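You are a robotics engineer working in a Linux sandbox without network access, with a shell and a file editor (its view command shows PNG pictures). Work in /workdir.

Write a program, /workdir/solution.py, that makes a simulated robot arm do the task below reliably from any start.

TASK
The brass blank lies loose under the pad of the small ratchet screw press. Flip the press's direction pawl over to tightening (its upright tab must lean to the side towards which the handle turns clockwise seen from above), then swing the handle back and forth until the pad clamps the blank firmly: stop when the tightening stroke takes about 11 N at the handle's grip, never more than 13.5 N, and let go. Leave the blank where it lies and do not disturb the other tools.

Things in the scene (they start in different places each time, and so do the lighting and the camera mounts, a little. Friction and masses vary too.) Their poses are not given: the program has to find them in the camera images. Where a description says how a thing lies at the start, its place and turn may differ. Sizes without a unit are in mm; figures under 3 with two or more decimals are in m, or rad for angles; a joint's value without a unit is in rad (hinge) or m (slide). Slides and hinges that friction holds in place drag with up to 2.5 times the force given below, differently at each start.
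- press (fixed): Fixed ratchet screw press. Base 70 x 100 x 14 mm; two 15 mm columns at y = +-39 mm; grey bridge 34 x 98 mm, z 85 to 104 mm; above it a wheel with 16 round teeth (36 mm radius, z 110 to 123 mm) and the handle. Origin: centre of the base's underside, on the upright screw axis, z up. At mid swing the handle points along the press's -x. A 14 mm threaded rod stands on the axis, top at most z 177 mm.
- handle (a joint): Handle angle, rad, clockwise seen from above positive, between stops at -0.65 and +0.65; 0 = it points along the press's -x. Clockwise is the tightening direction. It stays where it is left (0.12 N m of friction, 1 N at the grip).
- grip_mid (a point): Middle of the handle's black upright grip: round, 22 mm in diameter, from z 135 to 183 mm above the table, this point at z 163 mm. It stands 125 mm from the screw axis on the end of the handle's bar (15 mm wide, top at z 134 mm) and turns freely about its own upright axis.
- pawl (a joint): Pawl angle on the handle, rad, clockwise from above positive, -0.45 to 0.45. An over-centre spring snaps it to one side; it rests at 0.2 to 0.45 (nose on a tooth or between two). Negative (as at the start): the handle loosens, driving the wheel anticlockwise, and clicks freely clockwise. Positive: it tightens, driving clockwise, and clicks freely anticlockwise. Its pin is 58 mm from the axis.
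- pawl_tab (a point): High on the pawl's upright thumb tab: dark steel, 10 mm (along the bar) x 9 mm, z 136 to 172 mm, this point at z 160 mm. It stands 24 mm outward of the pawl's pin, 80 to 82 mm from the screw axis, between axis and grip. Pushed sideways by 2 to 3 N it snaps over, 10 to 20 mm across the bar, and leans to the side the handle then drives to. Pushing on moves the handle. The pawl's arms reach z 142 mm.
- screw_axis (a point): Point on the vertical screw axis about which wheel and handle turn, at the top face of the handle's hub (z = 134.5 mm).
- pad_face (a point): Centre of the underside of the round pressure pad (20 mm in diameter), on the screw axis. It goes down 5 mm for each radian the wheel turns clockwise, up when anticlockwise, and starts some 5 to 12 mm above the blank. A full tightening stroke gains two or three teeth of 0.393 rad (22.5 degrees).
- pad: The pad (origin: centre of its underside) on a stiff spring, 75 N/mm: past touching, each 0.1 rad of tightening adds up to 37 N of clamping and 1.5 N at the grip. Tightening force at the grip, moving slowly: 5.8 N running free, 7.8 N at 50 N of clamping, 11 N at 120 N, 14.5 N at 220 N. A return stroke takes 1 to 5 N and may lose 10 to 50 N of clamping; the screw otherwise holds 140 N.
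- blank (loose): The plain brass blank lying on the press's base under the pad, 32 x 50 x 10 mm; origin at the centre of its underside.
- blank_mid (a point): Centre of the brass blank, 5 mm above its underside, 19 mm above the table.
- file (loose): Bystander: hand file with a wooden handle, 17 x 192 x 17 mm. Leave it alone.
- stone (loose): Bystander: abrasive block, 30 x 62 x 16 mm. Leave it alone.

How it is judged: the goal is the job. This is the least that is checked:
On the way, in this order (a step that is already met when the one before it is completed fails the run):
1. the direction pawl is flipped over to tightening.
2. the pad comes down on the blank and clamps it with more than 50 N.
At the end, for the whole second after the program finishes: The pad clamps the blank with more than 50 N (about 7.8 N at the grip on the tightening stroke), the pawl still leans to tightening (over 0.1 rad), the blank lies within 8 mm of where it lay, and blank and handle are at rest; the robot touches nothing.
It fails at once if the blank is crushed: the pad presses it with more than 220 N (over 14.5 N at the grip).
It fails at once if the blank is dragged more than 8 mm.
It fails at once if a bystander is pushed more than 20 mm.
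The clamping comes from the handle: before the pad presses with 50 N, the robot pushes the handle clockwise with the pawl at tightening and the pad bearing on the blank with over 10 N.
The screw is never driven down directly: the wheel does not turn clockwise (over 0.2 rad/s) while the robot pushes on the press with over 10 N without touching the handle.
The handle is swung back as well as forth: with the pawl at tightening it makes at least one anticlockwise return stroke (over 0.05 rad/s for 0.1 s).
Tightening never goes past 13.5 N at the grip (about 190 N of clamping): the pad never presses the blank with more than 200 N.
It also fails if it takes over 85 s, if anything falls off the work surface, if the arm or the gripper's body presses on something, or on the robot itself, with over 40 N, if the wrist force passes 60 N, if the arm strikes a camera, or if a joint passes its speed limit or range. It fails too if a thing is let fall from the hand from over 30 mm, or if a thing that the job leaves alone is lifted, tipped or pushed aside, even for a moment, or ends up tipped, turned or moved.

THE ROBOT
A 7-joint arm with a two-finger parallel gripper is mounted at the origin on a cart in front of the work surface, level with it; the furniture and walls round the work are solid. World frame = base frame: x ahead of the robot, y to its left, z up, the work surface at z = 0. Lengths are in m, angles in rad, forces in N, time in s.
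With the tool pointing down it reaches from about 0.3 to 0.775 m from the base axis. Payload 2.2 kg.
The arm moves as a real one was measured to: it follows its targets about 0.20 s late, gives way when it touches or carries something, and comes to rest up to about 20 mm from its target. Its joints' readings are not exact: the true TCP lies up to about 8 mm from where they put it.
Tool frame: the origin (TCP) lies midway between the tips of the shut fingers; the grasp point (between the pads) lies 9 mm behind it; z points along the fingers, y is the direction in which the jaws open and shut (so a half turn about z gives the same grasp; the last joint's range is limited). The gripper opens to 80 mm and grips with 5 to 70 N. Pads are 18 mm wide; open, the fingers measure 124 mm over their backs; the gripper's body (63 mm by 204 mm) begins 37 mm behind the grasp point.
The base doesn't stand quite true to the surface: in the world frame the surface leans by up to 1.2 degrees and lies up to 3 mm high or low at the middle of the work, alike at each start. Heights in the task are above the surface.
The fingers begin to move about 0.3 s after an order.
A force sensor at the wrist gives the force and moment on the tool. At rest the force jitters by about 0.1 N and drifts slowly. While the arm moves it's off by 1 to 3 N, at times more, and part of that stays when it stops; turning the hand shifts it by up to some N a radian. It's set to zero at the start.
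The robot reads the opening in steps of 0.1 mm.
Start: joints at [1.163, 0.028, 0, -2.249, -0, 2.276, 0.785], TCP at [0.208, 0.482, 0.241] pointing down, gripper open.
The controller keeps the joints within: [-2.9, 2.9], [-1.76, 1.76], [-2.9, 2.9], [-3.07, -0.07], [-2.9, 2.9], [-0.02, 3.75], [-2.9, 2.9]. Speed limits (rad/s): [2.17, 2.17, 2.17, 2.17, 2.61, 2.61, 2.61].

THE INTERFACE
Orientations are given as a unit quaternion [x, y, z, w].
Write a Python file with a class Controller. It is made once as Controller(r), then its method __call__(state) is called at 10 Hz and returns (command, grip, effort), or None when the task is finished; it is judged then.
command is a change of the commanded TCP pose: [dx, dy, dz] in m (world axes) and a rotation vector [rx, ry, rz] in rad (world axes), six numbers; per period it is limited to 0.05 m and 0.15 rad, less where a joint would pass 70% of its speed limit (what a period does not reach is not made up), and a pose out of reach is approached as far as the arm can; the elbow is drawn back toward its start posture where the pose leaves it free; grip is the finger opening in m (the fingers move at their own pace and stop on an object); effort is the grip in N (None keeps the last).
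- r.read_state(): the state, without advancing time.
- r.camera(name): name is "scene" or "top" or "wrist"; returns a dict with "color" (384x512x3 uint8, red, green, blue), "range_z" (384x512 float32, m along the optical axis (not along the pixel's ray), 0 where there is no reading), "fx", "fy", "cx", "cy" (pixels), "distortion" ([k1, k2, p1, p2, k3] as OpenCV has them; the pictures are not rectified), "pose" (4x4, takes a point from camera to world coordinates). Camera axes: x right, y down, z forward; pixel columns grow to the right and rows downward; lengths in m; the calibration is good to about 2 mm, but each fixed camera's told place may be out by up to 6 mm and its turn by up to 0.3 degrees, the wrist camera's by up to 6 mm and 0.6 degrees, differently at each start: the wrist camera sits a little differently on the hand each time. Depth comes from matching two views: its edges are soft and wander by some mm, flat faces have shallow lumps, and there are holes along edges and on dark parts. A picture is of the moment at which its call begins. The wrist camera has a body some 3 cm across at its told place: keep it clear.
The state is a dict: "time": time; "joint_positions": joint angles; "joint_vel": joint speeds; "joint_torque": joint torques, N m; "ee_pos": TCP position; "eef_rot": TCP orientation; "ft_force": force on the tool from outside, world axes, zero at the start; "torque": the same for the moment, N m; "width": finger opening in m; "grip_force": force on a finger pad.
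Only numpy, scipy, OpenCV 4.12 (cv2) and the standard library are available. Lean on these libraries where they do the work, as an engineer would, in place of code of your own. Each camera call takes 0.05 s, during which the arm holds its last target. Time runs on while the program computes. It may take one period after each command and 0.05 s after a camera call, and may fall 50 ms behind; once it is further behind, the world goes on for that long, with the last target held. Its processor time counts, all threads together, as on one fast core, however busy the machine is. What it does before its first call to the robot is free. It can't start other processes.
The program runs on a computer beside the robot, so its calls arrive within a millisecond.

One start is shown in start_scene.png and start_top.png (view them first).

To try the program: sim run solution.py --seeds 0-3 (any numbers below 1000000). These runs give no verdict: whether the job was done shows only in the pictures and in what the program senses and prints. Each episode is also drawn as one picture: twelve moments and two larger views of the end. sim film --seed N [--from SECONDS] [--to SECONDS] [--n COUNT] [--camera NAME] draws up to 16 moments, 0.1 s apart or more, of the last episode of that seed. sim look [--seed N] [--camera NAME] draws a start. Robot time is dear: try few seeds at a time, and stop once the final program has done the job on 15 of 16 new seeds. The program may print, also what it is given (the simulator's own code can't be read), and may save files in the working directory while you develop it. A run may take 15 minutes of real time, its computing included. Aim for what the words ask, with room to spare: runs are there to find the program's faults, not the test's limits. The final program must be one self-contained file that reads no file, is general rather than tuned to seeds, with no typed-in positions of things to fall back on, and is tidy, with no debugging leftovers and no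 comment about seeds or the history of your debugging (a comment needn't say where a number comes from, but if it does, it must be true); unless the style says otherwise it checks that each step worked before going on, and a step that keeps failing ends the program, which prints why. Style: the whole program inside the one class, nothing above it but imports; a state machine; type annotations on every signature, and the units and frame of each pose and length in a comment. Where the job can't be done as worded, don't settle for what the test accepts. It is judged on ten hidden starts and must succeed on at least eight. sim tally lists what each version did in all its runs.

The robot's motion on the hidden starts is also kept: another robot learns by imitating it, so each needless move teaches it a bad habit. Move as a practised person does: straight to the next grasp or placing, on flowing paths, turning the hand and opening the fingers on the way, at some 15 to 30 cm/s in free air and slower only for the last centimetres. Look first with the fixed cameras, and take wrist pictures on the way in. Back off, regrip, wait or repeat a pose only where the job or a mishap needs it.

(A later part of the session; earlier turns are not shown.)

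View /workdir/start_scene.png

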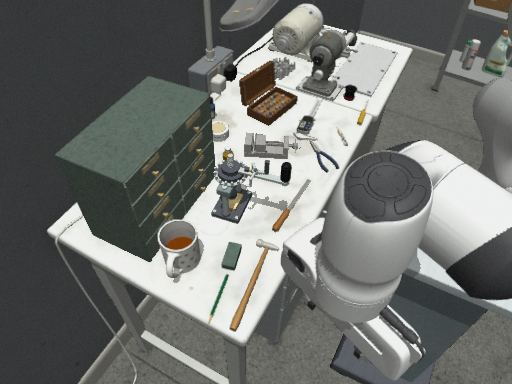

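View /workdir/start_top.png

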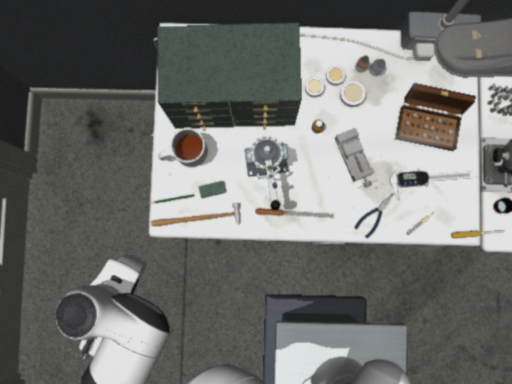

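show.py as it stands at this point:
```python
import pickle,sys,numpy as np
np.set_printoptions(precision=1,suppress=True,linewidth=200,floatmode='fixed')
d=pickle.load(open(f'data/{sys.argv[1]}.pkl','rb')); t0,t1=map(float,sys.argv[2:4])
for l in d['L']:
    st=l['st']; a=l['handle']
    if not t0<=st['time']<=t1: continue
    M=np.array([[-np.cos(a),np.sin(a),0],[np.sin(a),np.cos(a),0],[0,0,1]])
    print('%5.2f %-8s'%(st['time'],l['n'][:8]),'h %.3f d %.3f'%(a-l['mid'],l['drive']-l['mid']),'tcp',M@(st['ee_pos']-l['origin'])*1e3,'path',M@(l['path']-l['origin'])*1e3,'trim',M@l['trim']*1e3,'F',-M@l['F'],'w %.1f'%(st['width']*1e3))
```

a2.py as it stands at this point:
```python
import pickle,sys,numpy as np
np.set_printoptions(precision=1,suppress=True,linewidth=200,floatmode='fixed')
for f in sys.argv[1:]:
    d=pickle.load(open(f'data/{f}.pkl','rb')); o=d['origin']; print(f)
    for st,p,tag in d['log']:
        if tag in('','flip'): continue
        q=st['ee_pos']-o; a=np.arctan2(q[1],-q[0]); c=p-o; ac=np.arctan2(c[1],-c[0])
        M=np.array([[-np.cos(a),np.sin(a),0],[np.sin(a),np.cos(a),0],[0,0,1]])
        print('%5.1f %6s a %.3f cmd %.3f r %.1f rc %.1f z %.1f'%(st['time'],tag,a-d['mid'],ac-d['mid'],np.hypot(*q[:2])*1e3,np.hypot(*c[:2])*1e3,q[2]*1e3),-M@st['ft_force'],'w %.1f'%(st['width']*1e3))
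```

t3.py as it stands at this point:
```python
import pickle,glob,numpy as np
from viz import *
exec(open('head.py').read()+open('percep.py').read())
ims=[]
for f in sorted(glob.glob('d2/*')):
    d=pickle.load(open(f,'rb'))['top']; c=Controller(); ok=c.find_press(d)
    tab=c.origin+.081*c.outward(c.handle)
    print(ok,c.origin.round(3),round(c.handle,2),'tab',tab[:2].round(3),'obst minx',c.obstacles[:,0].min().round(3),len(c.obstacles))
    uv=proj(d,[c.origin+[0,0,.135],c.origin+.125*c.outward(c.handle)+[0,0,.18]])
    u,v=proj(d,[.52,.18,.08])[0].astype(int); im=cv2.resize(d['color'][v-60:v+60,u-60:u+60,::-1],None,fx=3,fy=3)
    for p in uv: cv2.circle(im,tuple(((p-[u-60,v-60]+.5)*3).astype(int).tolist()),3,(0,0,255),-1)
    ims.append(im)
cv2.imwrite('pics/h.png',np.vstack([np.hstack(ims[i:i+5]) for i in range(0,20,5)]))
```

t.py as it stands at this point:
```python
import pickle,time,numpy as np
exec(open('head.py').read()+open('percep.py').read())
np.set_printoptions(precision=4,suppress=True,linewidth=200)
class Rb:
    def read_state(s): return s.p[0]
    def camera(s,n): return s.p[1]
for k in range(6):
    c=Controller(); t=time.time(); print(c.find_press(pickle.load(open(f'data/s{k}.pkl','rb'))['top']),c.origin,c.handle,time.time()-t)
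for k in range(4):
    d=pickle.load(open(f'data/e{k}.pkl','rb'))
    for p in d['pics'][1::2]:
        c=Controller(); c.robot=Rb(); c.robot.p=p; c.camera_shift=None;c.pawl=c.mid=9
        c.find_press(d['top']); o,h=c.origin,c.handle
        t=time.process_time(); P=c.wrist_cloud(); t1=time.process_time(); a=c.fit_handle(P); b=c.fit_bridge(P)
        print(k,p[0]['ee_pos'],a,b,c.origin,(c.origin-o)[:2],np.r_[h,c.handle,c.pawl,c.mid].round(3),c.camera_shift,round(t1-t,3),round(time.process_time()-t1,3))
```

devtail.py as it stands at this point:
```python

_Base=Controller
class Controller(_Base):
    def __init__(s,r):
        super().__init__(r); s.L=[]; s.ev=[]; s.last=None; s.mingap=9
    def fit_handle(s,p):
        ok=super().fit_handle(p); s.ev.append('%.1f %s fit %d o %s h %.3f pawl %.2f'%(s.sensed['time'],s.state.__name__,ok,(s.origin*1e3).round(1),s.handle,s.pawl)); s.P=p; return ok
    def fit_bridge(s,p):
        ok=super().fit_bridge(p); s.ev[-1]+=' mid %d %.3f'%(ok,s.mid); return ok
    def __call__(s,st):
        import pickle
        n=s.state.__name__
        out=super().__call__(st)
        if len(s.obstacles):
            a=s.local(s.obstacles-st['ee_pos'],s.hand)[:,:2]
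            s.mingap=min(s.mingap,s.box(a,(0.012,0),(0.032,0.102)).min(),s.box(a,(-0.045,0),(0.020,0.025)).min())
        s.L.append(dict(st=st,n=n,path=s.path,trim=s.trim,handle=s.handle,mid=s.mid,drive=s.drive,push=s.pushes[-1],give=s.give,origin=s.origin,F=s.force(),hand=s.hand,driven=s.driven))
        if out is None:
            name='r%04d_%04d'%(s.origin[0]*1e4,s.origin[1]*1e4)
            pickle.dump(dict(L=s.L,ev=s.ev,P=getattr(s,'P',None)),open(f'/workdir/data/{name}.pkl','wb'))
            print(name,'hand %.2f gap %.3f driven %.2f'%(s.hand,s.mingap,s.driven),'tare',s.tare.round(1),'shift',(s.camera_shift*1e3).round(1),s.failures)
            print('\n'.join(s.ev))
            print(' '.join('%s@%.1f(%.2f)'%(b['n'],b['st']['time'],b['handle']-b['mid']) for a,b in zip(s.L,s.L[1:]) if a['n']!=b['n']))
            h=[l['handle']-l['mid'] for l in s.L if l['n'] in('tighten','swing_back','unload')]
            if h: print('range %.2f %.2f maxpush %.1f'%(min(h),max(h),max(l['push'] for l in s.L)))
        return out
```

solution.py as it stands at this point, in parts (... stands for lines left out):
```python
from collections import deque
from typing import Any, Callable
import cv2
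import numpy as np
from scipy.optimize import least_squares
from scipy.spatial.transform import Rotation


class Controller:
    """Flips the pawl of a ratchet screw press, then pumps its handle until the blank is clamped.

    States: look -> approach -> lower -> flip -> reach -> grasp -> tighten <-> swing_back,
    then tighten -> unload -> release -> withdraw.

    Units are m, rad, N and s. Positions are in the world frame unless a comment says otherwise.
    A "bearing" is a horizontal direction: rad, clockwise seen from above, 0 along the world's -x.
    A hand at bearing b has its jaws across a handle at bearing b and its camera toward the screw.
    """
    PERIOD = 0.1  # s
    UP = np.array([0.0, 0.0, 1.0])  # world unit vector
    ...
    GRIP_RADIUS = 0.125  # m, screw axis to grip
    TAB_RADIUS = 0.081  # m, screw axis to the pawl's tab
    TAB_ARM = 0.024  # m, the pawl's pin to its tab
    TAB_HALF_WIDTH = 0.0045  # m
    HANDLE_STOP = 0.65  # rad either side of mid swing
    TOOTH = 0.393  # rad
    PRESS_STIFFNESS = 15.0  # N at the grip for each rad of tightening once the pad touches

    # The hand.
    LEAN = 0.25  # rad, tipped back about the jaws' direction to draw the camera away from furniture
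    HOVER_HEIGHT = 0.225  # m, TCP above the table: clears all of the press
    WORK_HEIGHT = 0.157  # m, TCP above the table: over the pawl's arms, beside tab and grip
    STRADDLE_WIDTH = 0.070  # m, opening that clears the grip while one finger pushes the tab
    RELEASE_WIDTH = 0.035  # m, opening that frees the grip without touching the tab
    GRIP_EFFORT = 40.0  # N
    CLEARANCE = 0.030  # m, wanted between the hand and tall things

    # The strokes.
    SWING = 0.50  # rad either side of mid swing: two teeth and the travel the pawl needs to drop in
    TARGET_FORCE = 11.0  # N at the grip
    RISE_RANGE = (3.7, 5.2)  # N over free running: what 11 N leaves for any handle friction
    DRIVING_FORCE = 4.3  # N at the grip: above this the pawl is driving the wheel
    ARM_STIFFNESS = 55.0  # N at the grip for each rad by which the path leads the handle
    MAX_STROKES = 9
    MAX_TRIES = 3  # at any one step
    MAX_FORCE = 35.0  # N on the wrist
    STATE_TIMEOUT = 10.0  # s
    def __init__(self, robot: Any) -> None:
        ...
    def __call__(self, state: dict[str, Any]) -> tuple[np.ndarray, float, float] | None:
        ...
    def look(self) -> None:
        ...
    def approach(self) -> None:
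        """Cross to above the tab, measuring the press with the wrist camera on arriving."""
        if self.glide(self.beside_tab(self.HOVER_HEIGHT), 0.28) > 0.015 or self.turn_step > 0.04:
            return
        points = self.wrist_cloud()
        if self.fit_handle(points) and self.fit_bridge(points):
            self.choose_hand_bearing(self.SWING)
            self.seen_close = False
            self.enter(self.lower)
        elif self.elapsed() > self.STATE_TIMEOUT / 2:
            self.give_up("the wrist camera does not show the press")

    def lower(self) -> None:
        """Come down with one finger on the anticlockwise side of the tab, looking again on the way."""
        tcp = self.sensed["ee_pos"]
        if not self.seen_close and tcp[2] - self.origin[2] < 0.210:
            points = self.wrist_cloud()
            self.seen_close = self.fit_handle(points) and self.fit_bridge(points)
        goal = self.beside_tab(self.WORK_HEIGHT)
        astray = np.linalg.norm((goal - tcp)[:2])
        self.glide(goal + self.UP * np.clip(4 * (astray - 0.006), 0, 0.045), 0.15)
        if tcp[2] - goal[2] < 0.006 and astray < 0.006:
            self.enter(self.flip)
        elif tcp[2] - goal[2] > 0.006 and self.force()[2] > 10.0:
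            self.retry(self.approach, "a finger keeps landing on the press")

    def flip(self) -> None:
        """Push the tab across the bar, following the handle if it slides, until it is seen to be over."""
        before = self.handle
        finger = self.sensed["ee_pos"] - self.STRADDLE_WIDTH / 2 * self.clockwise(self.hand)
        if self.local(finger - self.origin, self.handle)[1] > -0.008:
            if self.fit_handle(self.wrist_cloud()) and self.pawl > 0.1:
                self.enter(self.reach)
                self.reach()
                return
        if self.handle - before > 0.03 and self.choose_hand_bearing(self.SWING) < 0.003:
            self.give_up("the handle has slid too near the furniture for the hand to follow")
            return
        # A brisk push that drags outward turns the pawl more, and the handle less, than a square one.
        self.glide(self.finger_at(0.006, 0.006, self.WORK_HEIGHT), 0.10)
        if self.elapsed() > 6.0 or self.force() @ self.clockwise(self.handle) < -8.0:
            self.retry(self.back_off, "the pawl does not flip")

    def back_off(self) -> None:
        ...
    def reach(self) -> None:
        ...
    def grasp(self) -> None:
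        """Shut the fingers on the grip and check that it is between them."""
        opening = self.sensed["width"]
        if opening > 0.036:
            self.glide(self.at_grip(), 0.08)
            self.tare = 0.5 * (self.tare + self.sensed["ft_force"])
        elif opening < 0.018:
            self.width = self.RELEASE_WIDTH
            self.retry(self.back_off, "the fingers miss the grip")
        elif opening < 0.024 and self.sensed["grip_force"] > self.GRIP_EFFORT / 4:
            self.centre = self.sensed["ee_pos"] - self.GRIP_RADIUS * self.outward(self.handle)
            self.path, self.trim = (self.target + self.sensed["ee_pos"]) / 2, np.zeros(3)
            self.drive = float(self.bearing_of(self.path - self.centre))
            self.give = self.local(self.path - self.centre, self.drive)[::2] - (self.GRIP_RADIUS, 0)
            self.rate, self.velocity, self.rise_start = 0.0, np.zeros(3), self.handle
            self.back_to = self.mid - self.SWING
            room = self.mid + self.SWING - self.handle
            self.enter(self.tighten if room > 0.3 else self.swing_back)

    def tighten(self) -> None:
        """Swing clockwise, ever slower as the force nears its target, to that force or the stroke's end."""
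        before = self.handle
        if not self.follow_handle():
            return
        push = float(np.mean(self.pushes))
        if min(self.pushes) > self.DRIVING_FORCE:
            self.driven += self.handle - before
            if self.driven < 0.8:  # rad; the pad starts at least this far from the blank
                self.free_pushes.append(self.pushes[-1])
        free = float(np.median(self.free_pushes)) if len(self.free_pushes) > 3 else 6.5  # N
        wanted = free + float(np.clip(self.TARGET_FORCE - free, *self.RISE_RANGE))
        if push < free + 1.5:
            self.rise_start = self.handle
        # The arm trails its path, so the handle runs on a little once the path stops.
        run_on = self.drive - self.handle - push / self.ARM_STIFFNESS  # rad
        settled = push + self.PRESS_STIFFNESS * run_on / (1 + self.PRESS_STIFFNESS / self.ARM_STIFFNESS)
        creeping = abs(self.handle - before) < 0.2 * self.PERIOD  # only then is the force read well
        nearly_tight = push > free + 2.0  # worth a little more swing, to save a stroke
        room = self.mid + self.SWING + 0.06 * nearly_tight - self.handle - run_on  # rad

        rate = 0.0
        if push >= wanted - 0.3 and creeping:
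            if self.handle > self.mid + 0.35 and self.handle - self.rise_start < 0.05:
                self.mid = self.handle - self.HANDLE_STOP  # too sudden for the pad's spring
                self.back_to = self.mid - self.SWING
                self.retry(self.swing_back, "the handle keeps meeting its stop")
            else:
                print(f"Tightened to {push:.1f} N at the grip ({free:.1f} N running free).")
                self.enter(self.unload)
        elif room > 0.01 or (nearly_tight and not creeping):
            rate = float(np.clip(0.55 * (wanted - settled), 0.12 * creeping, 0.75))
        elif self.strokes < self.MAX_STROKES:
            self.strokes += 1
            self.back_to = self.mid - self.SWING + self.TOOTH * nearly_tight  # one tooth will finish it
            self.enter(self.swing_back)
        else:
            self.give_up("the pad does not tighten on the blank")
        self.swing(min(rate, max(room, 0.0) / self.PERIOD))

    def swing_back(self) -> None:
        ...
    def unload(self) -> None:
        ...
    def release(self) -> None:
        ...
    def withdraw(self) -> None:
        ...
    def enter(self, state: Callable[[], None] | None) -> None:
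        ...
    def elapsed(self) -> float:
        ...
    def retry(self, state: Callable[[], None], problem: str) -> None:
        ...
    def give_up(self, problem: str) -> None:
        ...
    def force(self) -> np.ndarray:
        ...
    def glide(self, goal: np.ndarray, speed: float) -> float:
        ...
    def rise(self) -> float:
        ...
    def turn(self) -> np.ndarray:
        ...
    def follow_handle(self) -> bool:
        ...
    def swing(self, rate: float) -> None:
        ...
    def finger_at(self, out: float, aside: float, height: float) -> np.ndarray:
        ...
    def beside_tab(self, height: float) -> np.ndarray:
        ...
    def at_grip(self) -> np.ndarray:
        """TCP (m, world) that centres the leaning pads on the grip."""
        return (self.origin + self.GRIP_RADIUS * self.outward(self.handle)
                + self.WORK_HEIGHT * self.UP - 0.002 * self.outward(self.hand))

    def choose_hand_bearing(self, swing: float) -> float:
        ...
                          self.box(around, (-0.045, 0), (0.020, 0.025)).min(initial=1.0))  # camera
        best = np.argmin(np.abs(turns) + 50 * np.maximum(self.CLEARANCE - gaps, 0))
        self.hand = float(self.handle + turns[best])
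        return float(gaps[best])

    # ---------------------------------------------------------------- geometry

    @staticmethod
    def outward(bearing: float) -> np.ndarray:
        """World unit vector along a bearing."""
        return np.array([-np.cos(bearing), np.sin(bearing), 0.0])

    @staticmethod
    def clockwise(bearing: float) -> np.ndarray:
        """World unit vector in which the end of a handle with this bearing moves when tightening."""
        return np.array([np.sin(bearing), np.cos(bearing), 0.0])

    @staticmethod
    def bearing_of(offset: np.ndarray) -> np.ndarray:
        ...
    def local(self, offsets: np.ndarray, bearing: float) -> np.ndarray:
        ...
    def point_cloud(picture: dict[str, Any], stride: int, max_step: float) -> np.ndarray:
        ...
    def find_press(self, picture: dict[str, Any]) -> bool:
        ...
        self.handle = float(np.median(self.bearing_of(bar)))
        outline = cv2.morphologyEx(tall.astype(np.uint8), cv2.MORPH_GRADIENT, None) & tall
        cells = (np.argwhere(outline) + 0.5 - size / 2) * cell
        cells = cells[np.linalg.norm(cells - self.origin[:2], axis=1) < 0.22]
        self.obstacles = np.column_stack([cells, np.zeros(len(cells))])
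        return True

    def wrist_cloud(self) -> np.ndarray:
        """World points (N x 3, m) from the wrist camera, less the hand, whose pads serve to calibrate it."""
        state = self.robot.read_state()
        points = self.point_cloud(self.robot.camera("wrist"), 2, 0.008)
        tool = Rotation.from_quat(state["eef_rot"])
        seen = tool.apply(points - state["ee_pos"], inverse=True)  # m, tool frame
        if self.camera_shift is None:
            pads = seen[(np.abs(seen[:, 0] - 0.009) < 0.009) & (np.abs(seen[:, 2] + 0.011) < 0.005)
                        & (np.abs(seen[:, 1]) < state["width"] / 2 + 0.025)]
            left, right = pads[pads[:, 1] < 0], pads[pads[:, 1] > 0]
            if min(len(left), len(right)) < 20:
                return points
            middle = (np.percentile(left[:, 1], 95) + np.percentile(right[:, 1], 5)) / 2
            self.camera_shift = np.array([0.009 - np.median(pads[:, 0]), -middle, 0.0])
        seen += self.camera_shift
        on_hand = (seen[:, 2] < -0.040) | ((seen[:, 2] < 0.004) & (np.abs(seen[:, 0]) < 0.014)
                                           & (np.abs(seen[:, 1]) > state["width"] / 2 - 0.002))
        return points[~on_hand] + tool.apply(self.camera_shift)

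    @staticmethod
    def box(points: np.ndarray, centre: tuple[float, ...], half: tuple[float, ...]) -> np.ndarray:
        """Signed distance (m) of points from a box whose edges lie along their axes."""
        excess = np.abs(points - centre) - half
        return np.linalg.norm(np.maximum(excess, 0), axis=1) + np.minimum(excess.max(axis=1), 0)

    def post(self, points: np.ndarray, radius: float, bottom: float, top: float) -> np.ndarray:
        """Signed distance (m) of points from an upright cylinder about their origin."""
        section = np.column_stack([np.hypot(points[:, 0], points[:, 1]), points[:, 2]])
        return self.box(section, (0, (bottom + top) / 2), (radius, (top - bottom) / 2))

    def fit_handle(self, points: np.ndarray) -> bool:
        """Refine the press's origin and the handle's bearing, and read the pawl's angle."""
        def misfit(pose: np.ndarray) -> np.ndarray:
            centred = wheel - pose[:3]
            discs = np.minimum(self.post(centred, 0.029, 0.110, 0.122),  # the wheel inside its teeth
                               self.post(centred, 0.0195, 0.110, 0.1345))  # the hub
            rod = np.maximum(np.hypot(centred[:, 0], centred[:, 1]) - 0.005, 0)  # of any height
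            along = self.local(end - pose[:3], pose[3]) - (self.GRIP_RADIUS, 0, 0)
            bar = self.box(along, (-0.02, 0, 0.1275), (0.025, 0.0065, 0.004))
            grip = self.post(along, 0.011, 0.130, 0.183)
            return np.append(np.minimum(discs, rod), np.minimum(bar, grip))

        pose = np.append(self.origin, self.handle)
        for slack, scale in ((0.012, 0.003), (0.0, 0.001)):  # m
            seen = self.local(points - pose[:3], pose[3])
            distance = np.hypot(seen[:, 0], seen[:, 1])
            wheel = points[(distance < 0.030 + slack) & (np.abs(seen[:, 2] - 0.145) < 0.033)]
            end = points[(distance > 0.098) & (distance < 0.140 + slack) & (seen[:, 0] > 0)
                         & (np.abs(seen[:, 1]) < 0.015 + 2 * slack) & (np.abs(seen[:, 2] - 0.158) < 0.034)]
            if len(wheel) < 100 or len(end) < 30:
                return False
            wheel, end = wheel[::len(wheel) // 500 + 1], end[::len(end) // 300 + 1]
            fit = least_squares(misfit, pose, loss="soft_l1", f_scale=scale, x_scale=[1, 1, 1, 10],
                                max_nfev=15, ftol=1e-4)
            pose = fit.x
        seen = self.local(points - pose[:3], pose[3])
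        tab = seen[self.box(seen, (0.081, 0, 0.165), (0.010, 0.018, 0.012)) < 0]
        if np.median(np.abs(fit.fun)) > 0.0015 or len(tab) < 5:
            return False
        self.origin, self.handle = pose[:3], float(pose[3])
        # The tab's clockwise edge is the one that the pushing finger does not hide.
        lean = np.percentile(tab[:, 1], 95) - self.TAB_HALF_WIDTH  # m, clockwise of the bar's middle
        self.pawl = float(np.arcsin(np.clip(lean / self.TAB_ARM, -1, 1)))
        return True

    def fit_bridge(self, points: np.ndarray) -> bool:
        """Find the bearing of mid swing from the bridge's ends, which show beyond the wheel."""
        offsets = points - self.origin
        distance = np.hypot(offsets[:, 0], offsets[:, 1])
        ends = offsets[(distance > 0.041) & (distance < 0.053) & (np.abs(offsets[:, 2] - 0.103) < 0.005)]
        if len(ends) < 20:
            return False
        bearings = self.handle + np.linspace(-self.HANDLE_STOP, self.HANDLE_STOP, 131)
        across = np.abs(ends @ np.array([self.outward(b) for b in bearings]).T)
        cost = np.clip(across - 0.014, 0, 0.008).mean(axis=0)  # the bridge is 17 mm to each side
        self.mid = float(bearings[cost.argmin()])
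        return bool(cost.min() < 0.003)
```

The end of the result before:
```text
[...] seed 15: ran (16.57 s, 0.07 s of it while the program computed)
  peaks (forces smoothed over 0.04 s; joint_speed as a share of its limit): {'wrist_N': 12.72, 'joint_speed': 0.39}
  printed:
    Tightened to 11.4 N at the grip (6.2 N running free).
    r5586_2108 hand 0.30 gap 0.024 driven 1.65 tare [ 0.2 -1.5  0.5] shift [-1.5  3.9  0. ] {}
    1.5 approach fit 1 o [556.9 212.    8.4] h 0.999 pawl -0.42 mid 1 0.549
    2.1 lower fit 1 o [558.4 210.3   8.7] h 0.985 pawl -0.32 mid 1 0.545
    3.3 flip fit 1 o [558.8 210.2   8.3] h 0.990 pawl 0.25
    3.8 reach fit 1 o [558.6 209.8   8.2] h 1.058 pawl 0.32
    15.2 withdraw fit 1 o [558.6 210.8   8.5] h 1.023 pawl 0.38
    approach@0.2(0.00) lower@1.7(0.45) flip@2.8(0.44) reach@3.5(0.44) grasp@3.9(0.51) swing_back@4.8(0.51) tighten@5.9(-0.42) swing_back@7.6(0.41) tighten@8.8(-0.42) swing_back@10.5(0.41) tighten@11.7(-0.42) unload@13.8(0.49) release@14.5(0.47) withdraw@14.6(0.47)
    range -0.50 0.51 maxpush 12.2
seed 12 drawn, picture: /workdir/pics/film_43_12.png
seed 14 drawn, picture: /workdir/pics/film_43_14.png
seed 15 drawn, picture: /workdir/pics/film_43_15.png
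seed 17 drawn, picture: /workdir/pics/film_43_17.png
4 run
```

```bash
cd /workdir; python3 show.py r5586_2108 1.4 5.0; python3 show.py r5586_2108 12.8 15.3; cat > plot.py <<'E'
import pickle,sys,numpy as np,cv2
ims=[]
for f in sys.argv[1:]:
    L=pickle.load(open(f'data/{f}.pkl','rb'))['L']; im=np.full((330,480,3),255,np.uint8)
    X=lambda h:int(240+h*340); Y=lambda F:int(220-F*15)
    for F in(-5,0,5,11,13.5): cv2.line(im,(0,Y(F)),(480,Y(F)),(200,200,200)); cv2.putText(im,str(F),(0,Y(F)),0,.4,(0,0,0))
    for h in(-.65,0,.65): cv2.line(im,(X(h),0),(X(h),330),(200,200,200))
    k=0;cols=[(255,0,0),(0,160,0),(0,0,255),(160,0,160),(0,160,160),(0,0,0)]
    for a,b in zip(L,L[1:]):
        if a['n']=='swing_back' and b['n']=='tighten': k+=1
        if a['n'] in('tighten','swing_back','unload'): cv2.line(im,(X(a['handle']-a['mid']),Y(a['push'])),(X(b['handle']-b['mid']),Y(b['push'])),cols[k%6],1,cv2.LINE_AA)
    cv2.putText(im,f,(300,320),0,.5,(0,0,0)); ims.append(im)
while len(ims)%4: ims.append(ims[0]*0)
cv2.imwrite('pics/h.png',np.vstack([np.hstack(ims[i:i+4]) for i in range(0,len(ims),4)]))
E
python3 plot.py r5168_1160 r5312_2261 r5487_2298 r5586_2108; sim film --seed 15 --from 2.2 --to 4.9 --n 12 --camera wrist
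```

View /workdir/pics/h.png

```text
 1.43 approach h 0.000 d -1.017 tcp [175.0 -46.1 228.9] path [119.8 -11.2 225.8] trim [0.0 0.0 0.0] F [0.7 0.6 3.1] w 70.0
 1.52 approach h 0.450 d -0.549 tcp [157.7 -44.1 219.6] path [112.1 -12.6 216.9] trim [0.0 0.0 0.0] F [ 4.2 -1.2 -0.6] w 70.0
 1.68 lower    h 0.450 d -0.549 tcp [130.6 -32.6 218.1] path [103.9  -5.9 208.6] trim [ 1.1  0.7 -0.0] F [ 2.6 -1.0 -0.2] w 70.0
 1.77 lower    h 0.450 d -0.549 tcp [119.7 -27.0 217.0] path [100.2  -2.5 204.0] trim [1.5 2.3 0.1] F [ 1.6 -0.9 -1.0] w 70.0
 1.88 lower    h 0.450 d -0.549 tcp [111.8 -21.4 214.8] path [ 99.0  -1.5 202.6] trim [1.8 4.1 0.6] F [ 0.2  0.3 -0.5] w 70.0
 1.98 lower    h 0.450 d -0.549 tcp [105.9 -16.0 210.2] path [ 98.7  -1.2 200.4] trim [2.0 5.6 0.2] F [ 1.3  1.7 -1.0] w 70.0
 2.08 lower    h 0.440 d -0.545 tcp [104.6 -10.3 205.1] path [ 99.5  -0.4 189.0] trim [ 1.9  7.1 -0.2] F [-0.0  0.3 -0.8] w 70.0
 2.23 lower    h 0.440 d -0.545 tcp [102.7  -5.3 200.0] path [ 98.9  -0.6 174.0] trim [1.5 8.4 0.4] F [ 1.5  0.6 -1.1] w 70.0
 2.33 lower    h 0.440 d -0.545 tcp [102.6  -3.3 196.1] path [ 98.4  -0.7 162.4] trim [1.1 9.1 1.4] F [ 1.5  1.4 -0.2] w 70.0
 2.42 lower    h 0.440 d -0.545 tcp [102.0  -1.8 188.3] path [ 98.3  -0.7 158.6] trim [0.5 9.5 1.6] F [ 1.0  0.4 -1.6] w 70.0
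 2.52 lower    h 0.440 d -0.545 tcp [100.9  -0.6 176.9] path [ 98.2  -0.7 157.5] trim [-0.0  9.5  0.9] F [ 1.2  0.7 -1.1] w 70.0
 2.62 lower    h 0.440 d -0.545 tcp [ 99.6  -0.1 165.8] path [ 98.2  -0.7 157.1] trim [-0.4  9.3  0.1] F [1.3 1.3 0.2] w 70.0
 2.73 lower    h 0.440 d -0.545 tcp [ 98.7   0.1 158.4] path [ 98.2  -0.7 157.0] trim [-0.5  9.1  0.1] F [ 0.6 -0.1 -0.3] w 70.0
 2.83 flip     h 0.440 d -0.545 tcp [ 98.3   0.2 155.3] path [101.0   7.8 157.0] trim [-0.5  8.9  0.7] F [1.1 0.5 0.4] w 70.0
 2.92 flip     h 0.440 d -0.545 tcp [ 98.1   0.5 155.0] path [104.1  17.3 157.0] trim [-0.5  8.6  1.2] F [ 1.7  0.6 -0.3] w 70.0
 3.02 flip     h 0.440 d -0.545 tcp [ 99.0   3.1 156.5] path [107.2  26.8 157.0] trim [-0.7  7.6  1.4] F [ 2.0  1.0 -1.1] w 70.0
 3.12 flip     h 0.440 d -0.545 tcp [101.2   9.5 158.9] path [108.6  31.2 157.0] trim [-0.7  7.2  0.9] F [ 1.5  1.0 -0.3] w 70.0
 3.23 flip     h 0.440 d -0.545 tcp [103.4  16.3 159.5] path [109.0  32.5 157.0] trim [-0.6  7.5  0.3] F [ 1.4  2.1 -0.3] w 70.0
 3.33 flip     h 0.445 d -0.545 tcp [105.2  21.8 159.4] path [105.4  25.2 157.3] trim [ 0.0  8.5 -0.2] F [ 3.2  3.5 -0.9] w 70.1
 3.48 reach    h 0.445 d -0.545 tcp [107.2  28.1 157.5] path [ 97.9  12.3 157.1] trim [ 0.5  9.1 -0.3] F [ 0.1  1.8 -1.3] w 70.0
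 3.58 reach    h 0.445 d -0.545 tcp [107.7  28.8 156.0] path [ 98.4   3.6 157.0] trim [0.9 9.8 0.1] F [ 0.0  1.8 -0.2] w 70.0
 3.67 reach    h 0.445 d -0.545 tcp [105.3  27.6 154.7] path [106.6  -0.5 157.0] trim [1.0 9.2 0.7] F [-0.1  1.0 -0.1] w 70.0
 3.77 reach    h 0.513 d -0.545 tcp [102.9  17.0 152.0] path [115.9  -6.7 157.0] trim [1.1 7.4 2.0] F [ 1.3  0.9 -0.1] w 70.0
 3.92 grasp    h 0.513 d -0.545 tcp [103.3   9.6 149.9] path [121.2  -1.1 157.0] trim [0.7 5.7 3.2] F [ 0.9  0.3 -0.3] w 70.0
 4.03 grasp    h 0.513 d -0.545 tcp [107.8   6.9 150.9] path [122.9   0.6 157.0] trim [0.2 4.0 4.5] F [ 0.2  0.1 -0.1] w 70.0
 4.12 grasp    h 0.513 d -0.545 tcp [114.7   6.6 152.9] path [123.3   1.2 157.0] trim [-0.3  2.3  5.5] F [ 0.1  0.4 -0.3] w 70.0
 4.22 grasp    h 0.513 d -0.545 tcp [120.4   6.8 154.3] path [123.5   1.3 157.0] trim [-0.4  0.8  6.2] F [-0.5 -0.3  0.5] w 63.8
 4.33 grasp    h 0.513 d -0.545 tcp [122.9   6.9 155.2] path [123.5   1.4 157.0] trim [-0.4 -0.6  6.7] F [ 0.4  0.1 -0.1] w 54.3
 4.42 grasp    h 0.513 d -0.545 tcp [123.0   7.1 156.0] path [123.5   1.4 157.0] trim [-0.4 -2.1  6.9] F [ 0.3  0.0 -0.1] w 44.4
 4.53 grasp    h 0.513 d -0.545 tcp [123.0   6.9 156.6] path [123.5   1.4 157.0] trim [-0.4 -2.1  6.9] F [-0.1  0.1  0.1] w 34.3
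 4.62 grasp    h 0.513 d -0.545 tcp [122.3   5.3 156.7] path [123.5   1.4 157.0] trim [-0.4 -2.1  6.9] F [ 2.7  1.7 -1.8] w 24.4
 4.72 grasp    h 0.513 d 0.493 tcp [121.9   4.2 156.8] path [122.5   1.8 160.3] trim [0.0 0.0 0.0] F [ 0.4 -1.2  1.1] w 21.1
 4.83 swing_ba h 0.513 d 0.423 tcp [121.9   4.2 156.8] path [122.1  -7.0 160.3] trim [0.0 0.0 0.0] F [ 0.1 -1.2  1.2] w 21.1
 4.92 swing_ba h 0.512 d 0.303 tcp [121.9   4.2 156.8] path [119.8 -21.9 160.2] trim [0.0 0.0 0.0] F [ 0.2 -1.9  0.8] w 21.1
12.82 tighten  h -0.049 d 0.340 tcp [122.9   2.0 156.1] path [114.6  51.0 159.5] trim [0.0 0.0 0.0] F [-1.2  5.6  1.4] w 21.1
12.93 tighten  h 0.028 d 0.415 tcp [122.8   2.3 156.2] path [114.9  51.1 159.4] trim [0.0 0.0 0.0] F [-0.3  6.2  2.0] w 21.1
13.03 tighten  h 0.106 d 0.490 tcp [122.6   2.7 156.3] path [115.3  51.1 159.4] trim [0.0 0.0 0.0] F [-1.9  6.2 -1.0] w 21.1
13.12 tighten  h 0.182 d 0.565 tcp [122.4   3.0 156.5] path [115.7  51.4 159.5] trim [0.0 0.0 0.0] F [-2.9  8.6 -0.8] w 21.1
13.22 tighten  h 0.250 d 0.638 tcp [122.3   3.3 156.6] path [115.8  52.2 159.6] trim [0.0 0.0 0.0] F [-1.8  8.0 -2.6] w 21.1
13.32 tighten  h 0.316 d 0.651 tcp [122.2   3.6 156.7] path [118.4  46.2 159.7] trim [0.0 0.0 0.0] F [-1.3 10.0 -1.4] w 21.1
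13.43 tighten  h 0.378 d 0.674 tcp [122.1   3.8 156.7] path [120.4  41.5 159.7] trim [0.0 0.0 0.0] F [-1.2 10.2 -1.5] w 21.1
13.53 tighten  h 0.431 d 0.676 tcp [122.0   4.0 156.8] path [122.4  35.4 159.8] trim [0.0 0.0 0.0] F [-1.7 10.7 -1.3] w 21.1
13.62 tighten  h 0.464 d 0.676 tcp [122.0   4.1 156.8] path [123.5  31.4 160.0] trim [0.0 0.0 0.0] F [-0.7 11.6 -3.5] w 21.1
13.72 tighten  h 0.481 d 0.676 tcp [122.0   4.1 156.8] path [124.0  29.3 160.1] trim [0.0 0.0 0.0] F [-0.1 11.8 -2.5] w 21.1
13.82 unload   h 0.487 d 0.616 tcp [122.0   4.2 156.8] path [125.4  20.9 160.2] trim [0.0 0.0 0.0] F [ 0.5 12.2 -2.7] w 21.1
13.93 unload   h 0.487 d 0.556 tcp [122.0   4.2 156.8] path [126.2  13.2 160.4] trim [0.0 0.0 0.0] F [ 0.3 12.0 -2.4] w 21.1
14.03 unload   h 0.486 d 0.496 tcp [122.1   4.2 156.8] path [126.4   5.5 160.5] trim [0.0 0.0 0.0] F [ 1.2 11.2 -2.5] w 21.1
14.12 unload   h 0.485 d 0.485 tcp [122.1   4.2 156.7] path [126.3   4.2 160.7] trim [0.0 0.0 0.0] F [ 1.5  8.7 -3.9] w 21.1
14.22 unload   h 0.476 d 0.476 tcp [122.1   4.1 156.7] path [126.2   4.1 160.8] trim [0.0 0.0 0.0] F [ 1.7  5.7 -2.5] w 21.1
14.32 unload   h 0.470 d 0.470 tcp [122.1   4.1 156.7] path [126.1   4.1 160.9] trim [0.0 0.0 0.0] F [ 2.1  3.3 -1.3] w 21.1
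14.43 unload   h 0.470 d 0.470 tcp [122.4   4.1 156.5] path [126.1   4.1 160.9] trim [0.0 0.0 0.0] F [ 0.1 -0.8 -0.0] w 27.3
14.53 release  h 0.470 d 0.470 tcp [124.4   4.8 156.9] path [126.1   4.1 169.9] trim [ 0.4 -0.2  1.0] F [-0.5 -0.2 -0.5] w 33.9
14.62 withdraw h 0.470 d 0.470 tcp [125.7   4.9 157.0] path [126.1   4.1 187.9] trim [ 0.5 -0.4  2.0] F [-0.8 -0.6  0.3] w 34.8
14.72 withdraw h 0.470 d 0.470 tcp [126.3   5.3 158.3] path [126.1   4.1 205.1] trim [ 0.5 -0.4  2.0] F [0.5 0.0 0.6] w 34.9
14.82 withdraw h 0.470 d 0.470 tcp [126.6   6.9 165.4] path [126.1   4.1 217.7] trim [ 0.5 -0.4  2.0] F [-0.3 -0.4 -0.2] w 35.0
14.93 withdraw h 0.470 d 0.470 tcp [125.8   7.5 179.0] path [126.1   4.1 222.8] trim [ 0.6 -1.2  3.2] F [ 1.4 -1.0  1.0] w 35.0
15.03 withdraw h 0.470 d 0.470 tcp [125.1   7.9 196.4] path [126.1   4.1 224.3] trim [ 0.8 -2.2  4.5] F [-0.9 -1.1 -1.7] w 35.0
15.12 withdraw h 0.470 d 0.470 tcp [124.8   7.3 211.7] path [126.1   4.1 224.8] trim [ 1.1 -3.0  5.7] F [ 0.5 -2.5 -1.5] w 35.0
15.22 withdraw h 0.478 d 0.470 tcp [124.0   4.5 221.1] path [125.3   2.6 224.7] trim [ 1.4 -3.5  6.1] F [ 0.0 -0.1 -0.7] w 35.0
picture: /workdir/pics/part_1_15.png
```

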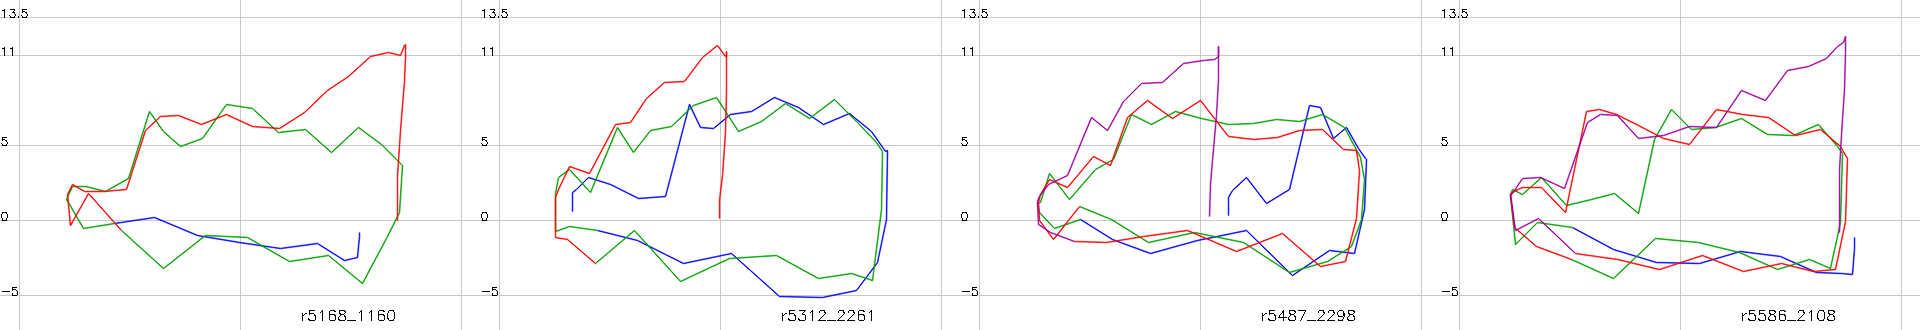

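```bash
cd /workdir; python3 - <<'E'
s=open('solution.py').read()
def rep(a,b):
    global s
    assert s.count(a)==1,a
    s=s.replace(a,b)
a=s.index("    def wrist_cloud("); b=s.index("    @staticmethod\n    def box(")
s=s[:a]+'''    def wrist_cloud(self) -> np.ndarray:
        """World points (N x 3, m) from the wrist camera, less those on the hand."""
        state = self.robot.read_state()
        points = self.point_cloud(self.robot.camera("wrist"), 2, 0.008)
        tool = Rotation.from_quat(state["eef_rot"])
        seen = tool.apply(points - state["ee_pos"], inverse=True)  # m, tool frame
        if self.camera_shift is None:
            self.camera_shift = self.mounting_error(seen, state["width"])
        seen += self.camera_shift
        on_hand = (seen[:, 2] < -0.040) | ((seen[:, 2] < 0.004) & (np.abs(seen[:, 0]) < 0.014)
                                           & (np.abs(seen[:, 1]) > state["width"] / 2 - 0.002))
        return points[~on_hand] + tool.apply(self.camera_shift)

    @staticmethod
    def mounting_error(seen: np.ndarray, opening: float) -> np.ndarray:
        """Shift (m, tool frame) that puts the pads, among points seen in that frame, where they are."""
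        pad = 0.018  # m, a pad's width and length
        face = seen[(np.abs(seen[:, 0] - pad / 2) < 0.009) & (np.abs(seen[:, 2] + 0.013) < 0.016)
                    & (np.abs(seen[:, 1]) < opening / 2 + 0.025)]
        low = face[np.abs(face[:, 2] + 0.010) < 0.004]
        left, right = low[low[:, 1] < 0, 1], low[low[:, 1] > 0, 1]
        if min(len(left), len(right)) < 10:
            return np.zeros(3)
        middle = (np.percentile(left, 95) + np.percentile(right, 5)) / 2
        inner = face[np.abs(face[:, 1] - middle) < opening / 2 + 0.004]  # standing proud of the fingers
        if len(inner) < 10:
            return np.zeros(3)
        shift = [pad / 2 - np.median(low[:, 0]), -middle, -pad - np.percentile(inner[:, 2], 3)]
        return np.clip(shift, -0.007, 0.007)

'''+s[b:]
rep('''        self.mid = float(bearings[cost.argmin()])
        return bool(cost.min() < 0.003)
''','''        if cost.min() > 0.003:
            return False
        self.mid = float(bearings[cost.argmin()])
        return True
''')
rep("def misfit(pose: np.ndarray) -> np.ndarray:\n","def misfit(pose: np.ndarray, wheel: np.ndarray, end: np.ndarray) -> np.ndarray:\n            \"\"\"Distances (m) of world points from the press at pose (origin in m, handle's bearing).\"\"\"\n")
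rep('''            fit = least_squares(misfit, pose, loss="soft_l1", f_scale=scale, x_scale=[1, 1, 1, 10],
                                max_nfev=15, ftol=1e-4)''','''            fit = least_squares(misfit, pose, args=(wheel, end), loss="soft_l1", f_scale=scale,
                                x_scale=[1, 1, 1, 10], max_nfev=15, ftol=1e-4)''')
rep("    STRADDLE_WIDTH =","    GRASP_HEIGHT = 0.160  # m, TCP above the table when holding the grip\n    STRADDLE_WIDTH =")
rep("    WORK_HEIGHT = 0.157  # m, TCP above the table: over the pawl's arms, beside tab and grip","    PUSH_HEIGHT = 0.157  # m, TCP above the table: beside the tab, over the pawl's arms")
rep("+ self.WORK_HEIGHT * self.UP - 0.002","+ self.GRASP_HEIGHT * self.UP - 0.002")
s=s.replace("WORK_HEIGHT","PUSH_HEIGHT")
rep("if push >= wanted - 0.3 and creeping:","if push >= wanted - 0.6 and creeping:")
rep("0.55 * (wanted - settled)","0.6 * (wanted - 0.4 - settled)")
rep("SWING = 0.50 ","SWING = 0.52 ")
rep("self.mid + self.SWING + 0.06 * nearly_tight","self.mid + self.SWING + 0.04 * nearly_tight")
rep("self.choose_hand_bearing(self.SWING) < 0.003","self.choose_hand_bearing(self.SWING) < 0")
rep('''        if self.fit_handle(points) and self.fit_bridge(points):
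            self.choose_hand_bearing(self.SWING)
            self.seen_close = False
            self.enter(self.lower)
        elif self.elapsed() > self.STATE_TIMEOUT / 2:
            self.give_up("the wrist camera does not show the press")
''','''        if not (self.fit_handle(points) and self.fit_bridge(points)):
            if self.elapsed() > self.STATE_TIMEOUT / 2:
                self.give_up("the wrist camera does not show the press")
        elif self.choose_hand_bearing(self.SWING) < 0:
            self.give_up("there is no room for the hand between the press and the furniture")
        else:
            self.seen_close = False
            self.enter(self.lower)
''')
open('solution.py','w').write(s)
E
cat > t4.py <<'E'
import pickle,numpy as np
from solution import *
for k in range(4):
    d=pickle.load(open(f'data/e{k}.pkl','rb'))
    for st,c in d['pics'][1::5]:
        P=Controller.point_cloud(c,2,.008); s=Rotation.from_quat(st['eef_rot']).apply(P-st['ee_pos'],inverse=True)
        print(k,(Controller.mounting_error(s,st['width'])*1e3).round(1))
E
python3 t4.py; sed -i "s/(s.origin\*1e3).round(1),s.handle/'%.1f %.1f %.1f'%tuple(s.origin*1e3),s.handle/" devtail.py; cat solution.py devtail.py > dev.py; sim run dev.py --seeds 30-35
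```

```text
0 [2.  2.6 0.7]
0 [1.9 2.4 0.5]
0 [1.9 2.6 0.6]
1 [-0.9 -1.8  2. ]
1 [-0.8 -1.7  2. ]
1 [-0.9 -1.6  1.9]
2 [ 2.8 -3.5  1.5]
2 [ 2.8 -3.5  1.3]
2 [ 2.8 -3.4  1.4]
3 [ 4.  -1.9 -1. ]
3 [ 4.2 -1.9 -1.2]
3 [ 4.2 -1.9 -1.2]
seed 30: ran (18.15 s)
  peaks (forces smoothed over 0.04 s; joint_speed as a share of its limit): {'wrist_N': 11.58, 'joint_speed': 0.4}
  printed:
    Tightened to 11.6 N at the grip (7.9 N running free).
    r5320_1315 hand 0.19 gap 0.097 driven 1.51 tare [0.8 0.4 0.1] shift [ 3.2 -1.7 -2.2] {}
    1.6 approach fit 1 o 532.5 132.8 6.6 h 0.186 pawl -0.20 mid 1 0.126
    2.2 lower fit 1 o 533.0 132.1 6.1 h 0.184 pawl -0.28 mid 1 0.114
    3.5 flip fit 1 o 532.3 132.8 5.1 h 0.179 pawl -0.08
    3.6 flip fit 1 o 532.3 133.0 5.3 h 0.182 pawl 0.33
    4.2 reach fit 1 o 531.9 132.6 5.3 h 0.192 pawl 0.34
    16.8 withdraw fit 1 o 532.1 131.5 6.9 h 0.116 pawl 0.25
    approach@0.1(0.00) lower@1.8(0.06) flip@3.0(0.07) reach@3.8(0.07) grasp@4.3(0.08) tighten@5.2(0.08) swing_back@6.3(0.50) tighten@7.6(-0.50) swing_back@9.4(0.44) tighten@10.7(-0.50) swing_back@12.5(0.44) tighten@13.8(-0.50) unload@15.3(-0.01) release@16.0(-0.01) withdraw@16.2(-0.01)
    range -0.52 0.52 maxpush 12.5
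seed 31: ran (15.05 s)
  peaks (forces smoothed over 0.04 s; joint_speed as a share of its limit): {'wrist_N': 11.58, 'joint_speed': 0.41}
  printed:
    Tightened to 10.9 N at the grip (7.2 N running free).
    r5581_1208 hand -0.42 gap 0.085 driven 0.88 tare [-0.1 -0.4  0.2] shift [-3.  -4.9 -0.4] {}
    1.9 approach fit 1 o 559.2 122.7 5.7 h -0.416 pawl -0.28 mid 1 -0.236
    2.5 lower fit 1 o 559.4 121.2 4.7 h -0.404 pawl -0.29 mid 1 -0.224
    3.5 flip fit 1 o 558.0 123.7 4.8 h -0.423 pawl -0.04
    3.7 flip fit 1 o 558.4 123.8 5.1 h -0.419 pawl 0.27
    4.2 reach fit 1 o 558.6 122.9 4.7 h -0.406 pawl 0.21
    13.7 withdraw fit 1 o 558.1 120.9 5.3 h -0.226 pawl 0.27
    approach@0.1(0.00) lower@2.1(-0.18) flip@3.0(-0.18) reach@3.9(-0.20) grasp@4.4(-0.18) tighten@5.3(-0.18) swing_back@6.6(0.48) tighten@7.9(-0.46) swing_back@9.7(0.45) tighten@11.0(-0.46) unload@12.4(-0.01) release@12.8(-0.01) withdraw@13.2(-0.01)
    range -0.49 0.52 maxpush 11.7
seed 32: ran (14.75 s)
  peaks (forces smoothed over 0.04 s; joint_speed as a share of its limit): {'wrist_N': 11.26, 'joint_speed': 0.42}
  printed:
    Tightened to 10.7 N at the grip (6.2 N running free).
    r5400_1247 hand -0.07 gap 0.101 driven 1.03 tare [-1.2  0.6 -0.3] shift [-0.7 -0.8  2. ] {}
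    1.8 approach fit 1 o 540.4 126.4 5.6 h -0.073 pawl -0.24 mid 1 -0.013
    2.3 lower fit 1 o 540.9 125.7 5.3 h -0.076 pawl -0.27 mid 1 -0.026
    3.5 flip fit 1 o 540.3 126.5 4.8 h -0.070 pawl -0.12
    3.6 flip fit 1 o 540.3 126.6 4.9 h -0.062 pawl 0.32
    4.2 reach fit 1 o 540.5 125.9 4.9 h -0.054 pawl 0.37
    13.4 withdraw fit 1 o 540.1 124.8 5.6 h 0.021 pawl 0.27
    approach@0.1(0.00) lower@1.9(-0.06) flip@3.0(-0.05) reach@3.8(-0.04) grasp@4.3(-0.03) tighten@5.2(-0.03) swing_back@6.2(0.42) tighten@7.4(-0.45) swing_back@9.2(0.45) tighten@10.5(-0.49) unload@12.0(0.06) release@12.7(0.04) withdraw@12.8(0.04)
    range -0.50 0.51 maxpush 11.7
seed 33: ran (18.35 s)
  peaks (forces smoothed over 0.04 s; joint_speed as a share of its limit): {'wrist_N': 11.24, 'joint_speed': 0.41}
  printed:
    Tightened to 10.6 N at the grip (6.2 N running free).
    r5638_2286 hand -0.16 gap 0.065 driven 1.88 tare [0.  0.4 0.3] shift [-5.  -1.5 -2. ] {}
    1.6 approach fit 1 o 564.4 228.1 6.8 h -0.162 pawl -0.36 mid 1 -0.162
    2.1 lower fit 1 o 564.9 227.2 6.2 h -0.154 pawl -0.41 mid 1 -0.134
    3.4 flip fit 1 o 564.0 228.2 5.6 h -0.129 pawl -0.07
    3.5 flip fit 1 o 564.1 228.5 5.8 h -0.126 pawl 0.19
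    4.0 reach fit 1 o 564.2 228.1 6.2 h -0.098 pawl 0.17
    17.0 withdraw fit 1 o 563.9 228.6 6.2 h 0.211 pawl 0.36
    approach@0.1(0.00) lower@1.7(0.00) flip@2.9(-0.02) reach@3.6(0.01) grasp@4.2(0.04) tighten@5.1(0.04) swing_back@6.2(0.48) tighten@7.5(-0.51) swing_back@9.3(0.46) tighten@10.6(-0.51) swing_back@12.4(0.46) tighten@13.6(-0.47) unload@15.7(0.39) release@16.4(0.37) withdraw@16.5(0.37)
    range -0.52 0.52 maxpush 11.5
seed 34: ran (16.75 s)
  peaks (forces smoothed over 0.04 s; joint_speed as a share of its limit): {'wrist_N': 11.77, 'joint_speed': 0.39}
  printed:
    Tightened to 10.5 N at the grip (7.3 N running free).
    r4958_1787 hand 0.55 gap 0.100 driven 1.54 tare [ 0.1  0.2 -0.4] shift [3.5 1.5 0.1] {}
    1.6 approach fit 1 o 497.4 179.1 5.8 h 0.547 pawl -0.52 mid 1 0.157
    2.2 lower fit 1 o 497.5 179.2 5.4 h 0.537 pawl -0.49 mid 1 0.127
    3.2 flip fit 1 o 497.1 180.4 5.3 h 0.532 pawl -0.10
    3.4 flip fit 1 o 497.5 180.4 5.3 h 0.540 pawl 0.19
    4.0 reach fit 1 o 497.1 180.6 5.2 h 0.546 pawl 0.17
    15.4 withdraw fit 1 o 495.9 178.7 5.7 h 0.080 pawl 0.30
    approach@0.1(0.00) lower@1.8(0.39) flip@2.9(0.41) reach@3.5(0.41) grasp@4.1(0.42) swing_back@5.0(0.42) tighten@6.1(-0.51) swing_back@8.0(0.47) tighten@9.3(-0.49) swing_back@11.1(0.44) tighten@12.4(-0.50) unload@13.9(-0.05) release@14.4(-0.05) withdraw@14.8(-0.05)
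    range -0.53 0.52 maxpush 11.0
seed 35: ran (13.75 s)
  peaks (forces smoothed over 0.04 s; joint_speed as a share of its limit): {'wrist_N': 11.82, 'joint_speed': 0.41}
  printed:
    Tightened to 10.5 N at the grip (6.5 N running free).
    r5587_2376 hand 0.11 gap 0.069 driven 1.37 tare [-1.9  0.  -0.3] shift [ 3.9 -2.6 -3.9] {}
    1.4 approach fit 1 o 558.3 238.2 6.5 h 0.110 pawl -0.28 mid 1 -0.200
    2.0 lower fit 1 o 559.0 236.9 6.4 h 0.119 pawl -0.34 mid 1 -0.231
    3.1 flip fit 1 o 559.1 238.3 5.8 h 0.100 pawl -0.11
    3.3 flip fit 1 o 559.5 238.1 5.7 h 0.105 pawl 0.31
    3.9 reach fit 1 o 558.7 237.7 5.8 h 0.107 pawl 0.38
    12.4 withdraw fit 1 o 558.7 237.7 6.7 h 0.156 pawl 0.31
    approach@0.1(0.00) lower@1.6(0.31) flip@2.8(0.35) reach@3.5(0.34) grasp@4.0(0.34) swing_back@4.9(0.34) tighten@5.9(-0.48) swing_back@7.7(0.45) tighten@8.9(-0.45) unload@11.0(0.40) release@11.7(0.38) withdraw@11.9(0.38)
    range -0.51 0.49 maxpush 10.8
seed 30 drawn, picture: /workdir/pics/film_49_30.png
seed 31 drawn, picture: /workdir/pics/film_49_31.png
seed 32 drawn, picture: /workdir/pics/film_49_32.png
seed 33 drawn, picture: /workdir/pics/film_49_33.png
seed 34 drawn, picture: /workdir/pics/film_49_34.png
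seed 35 drawn, picture: /workdir/pics/film_49_35.png
6 run
```

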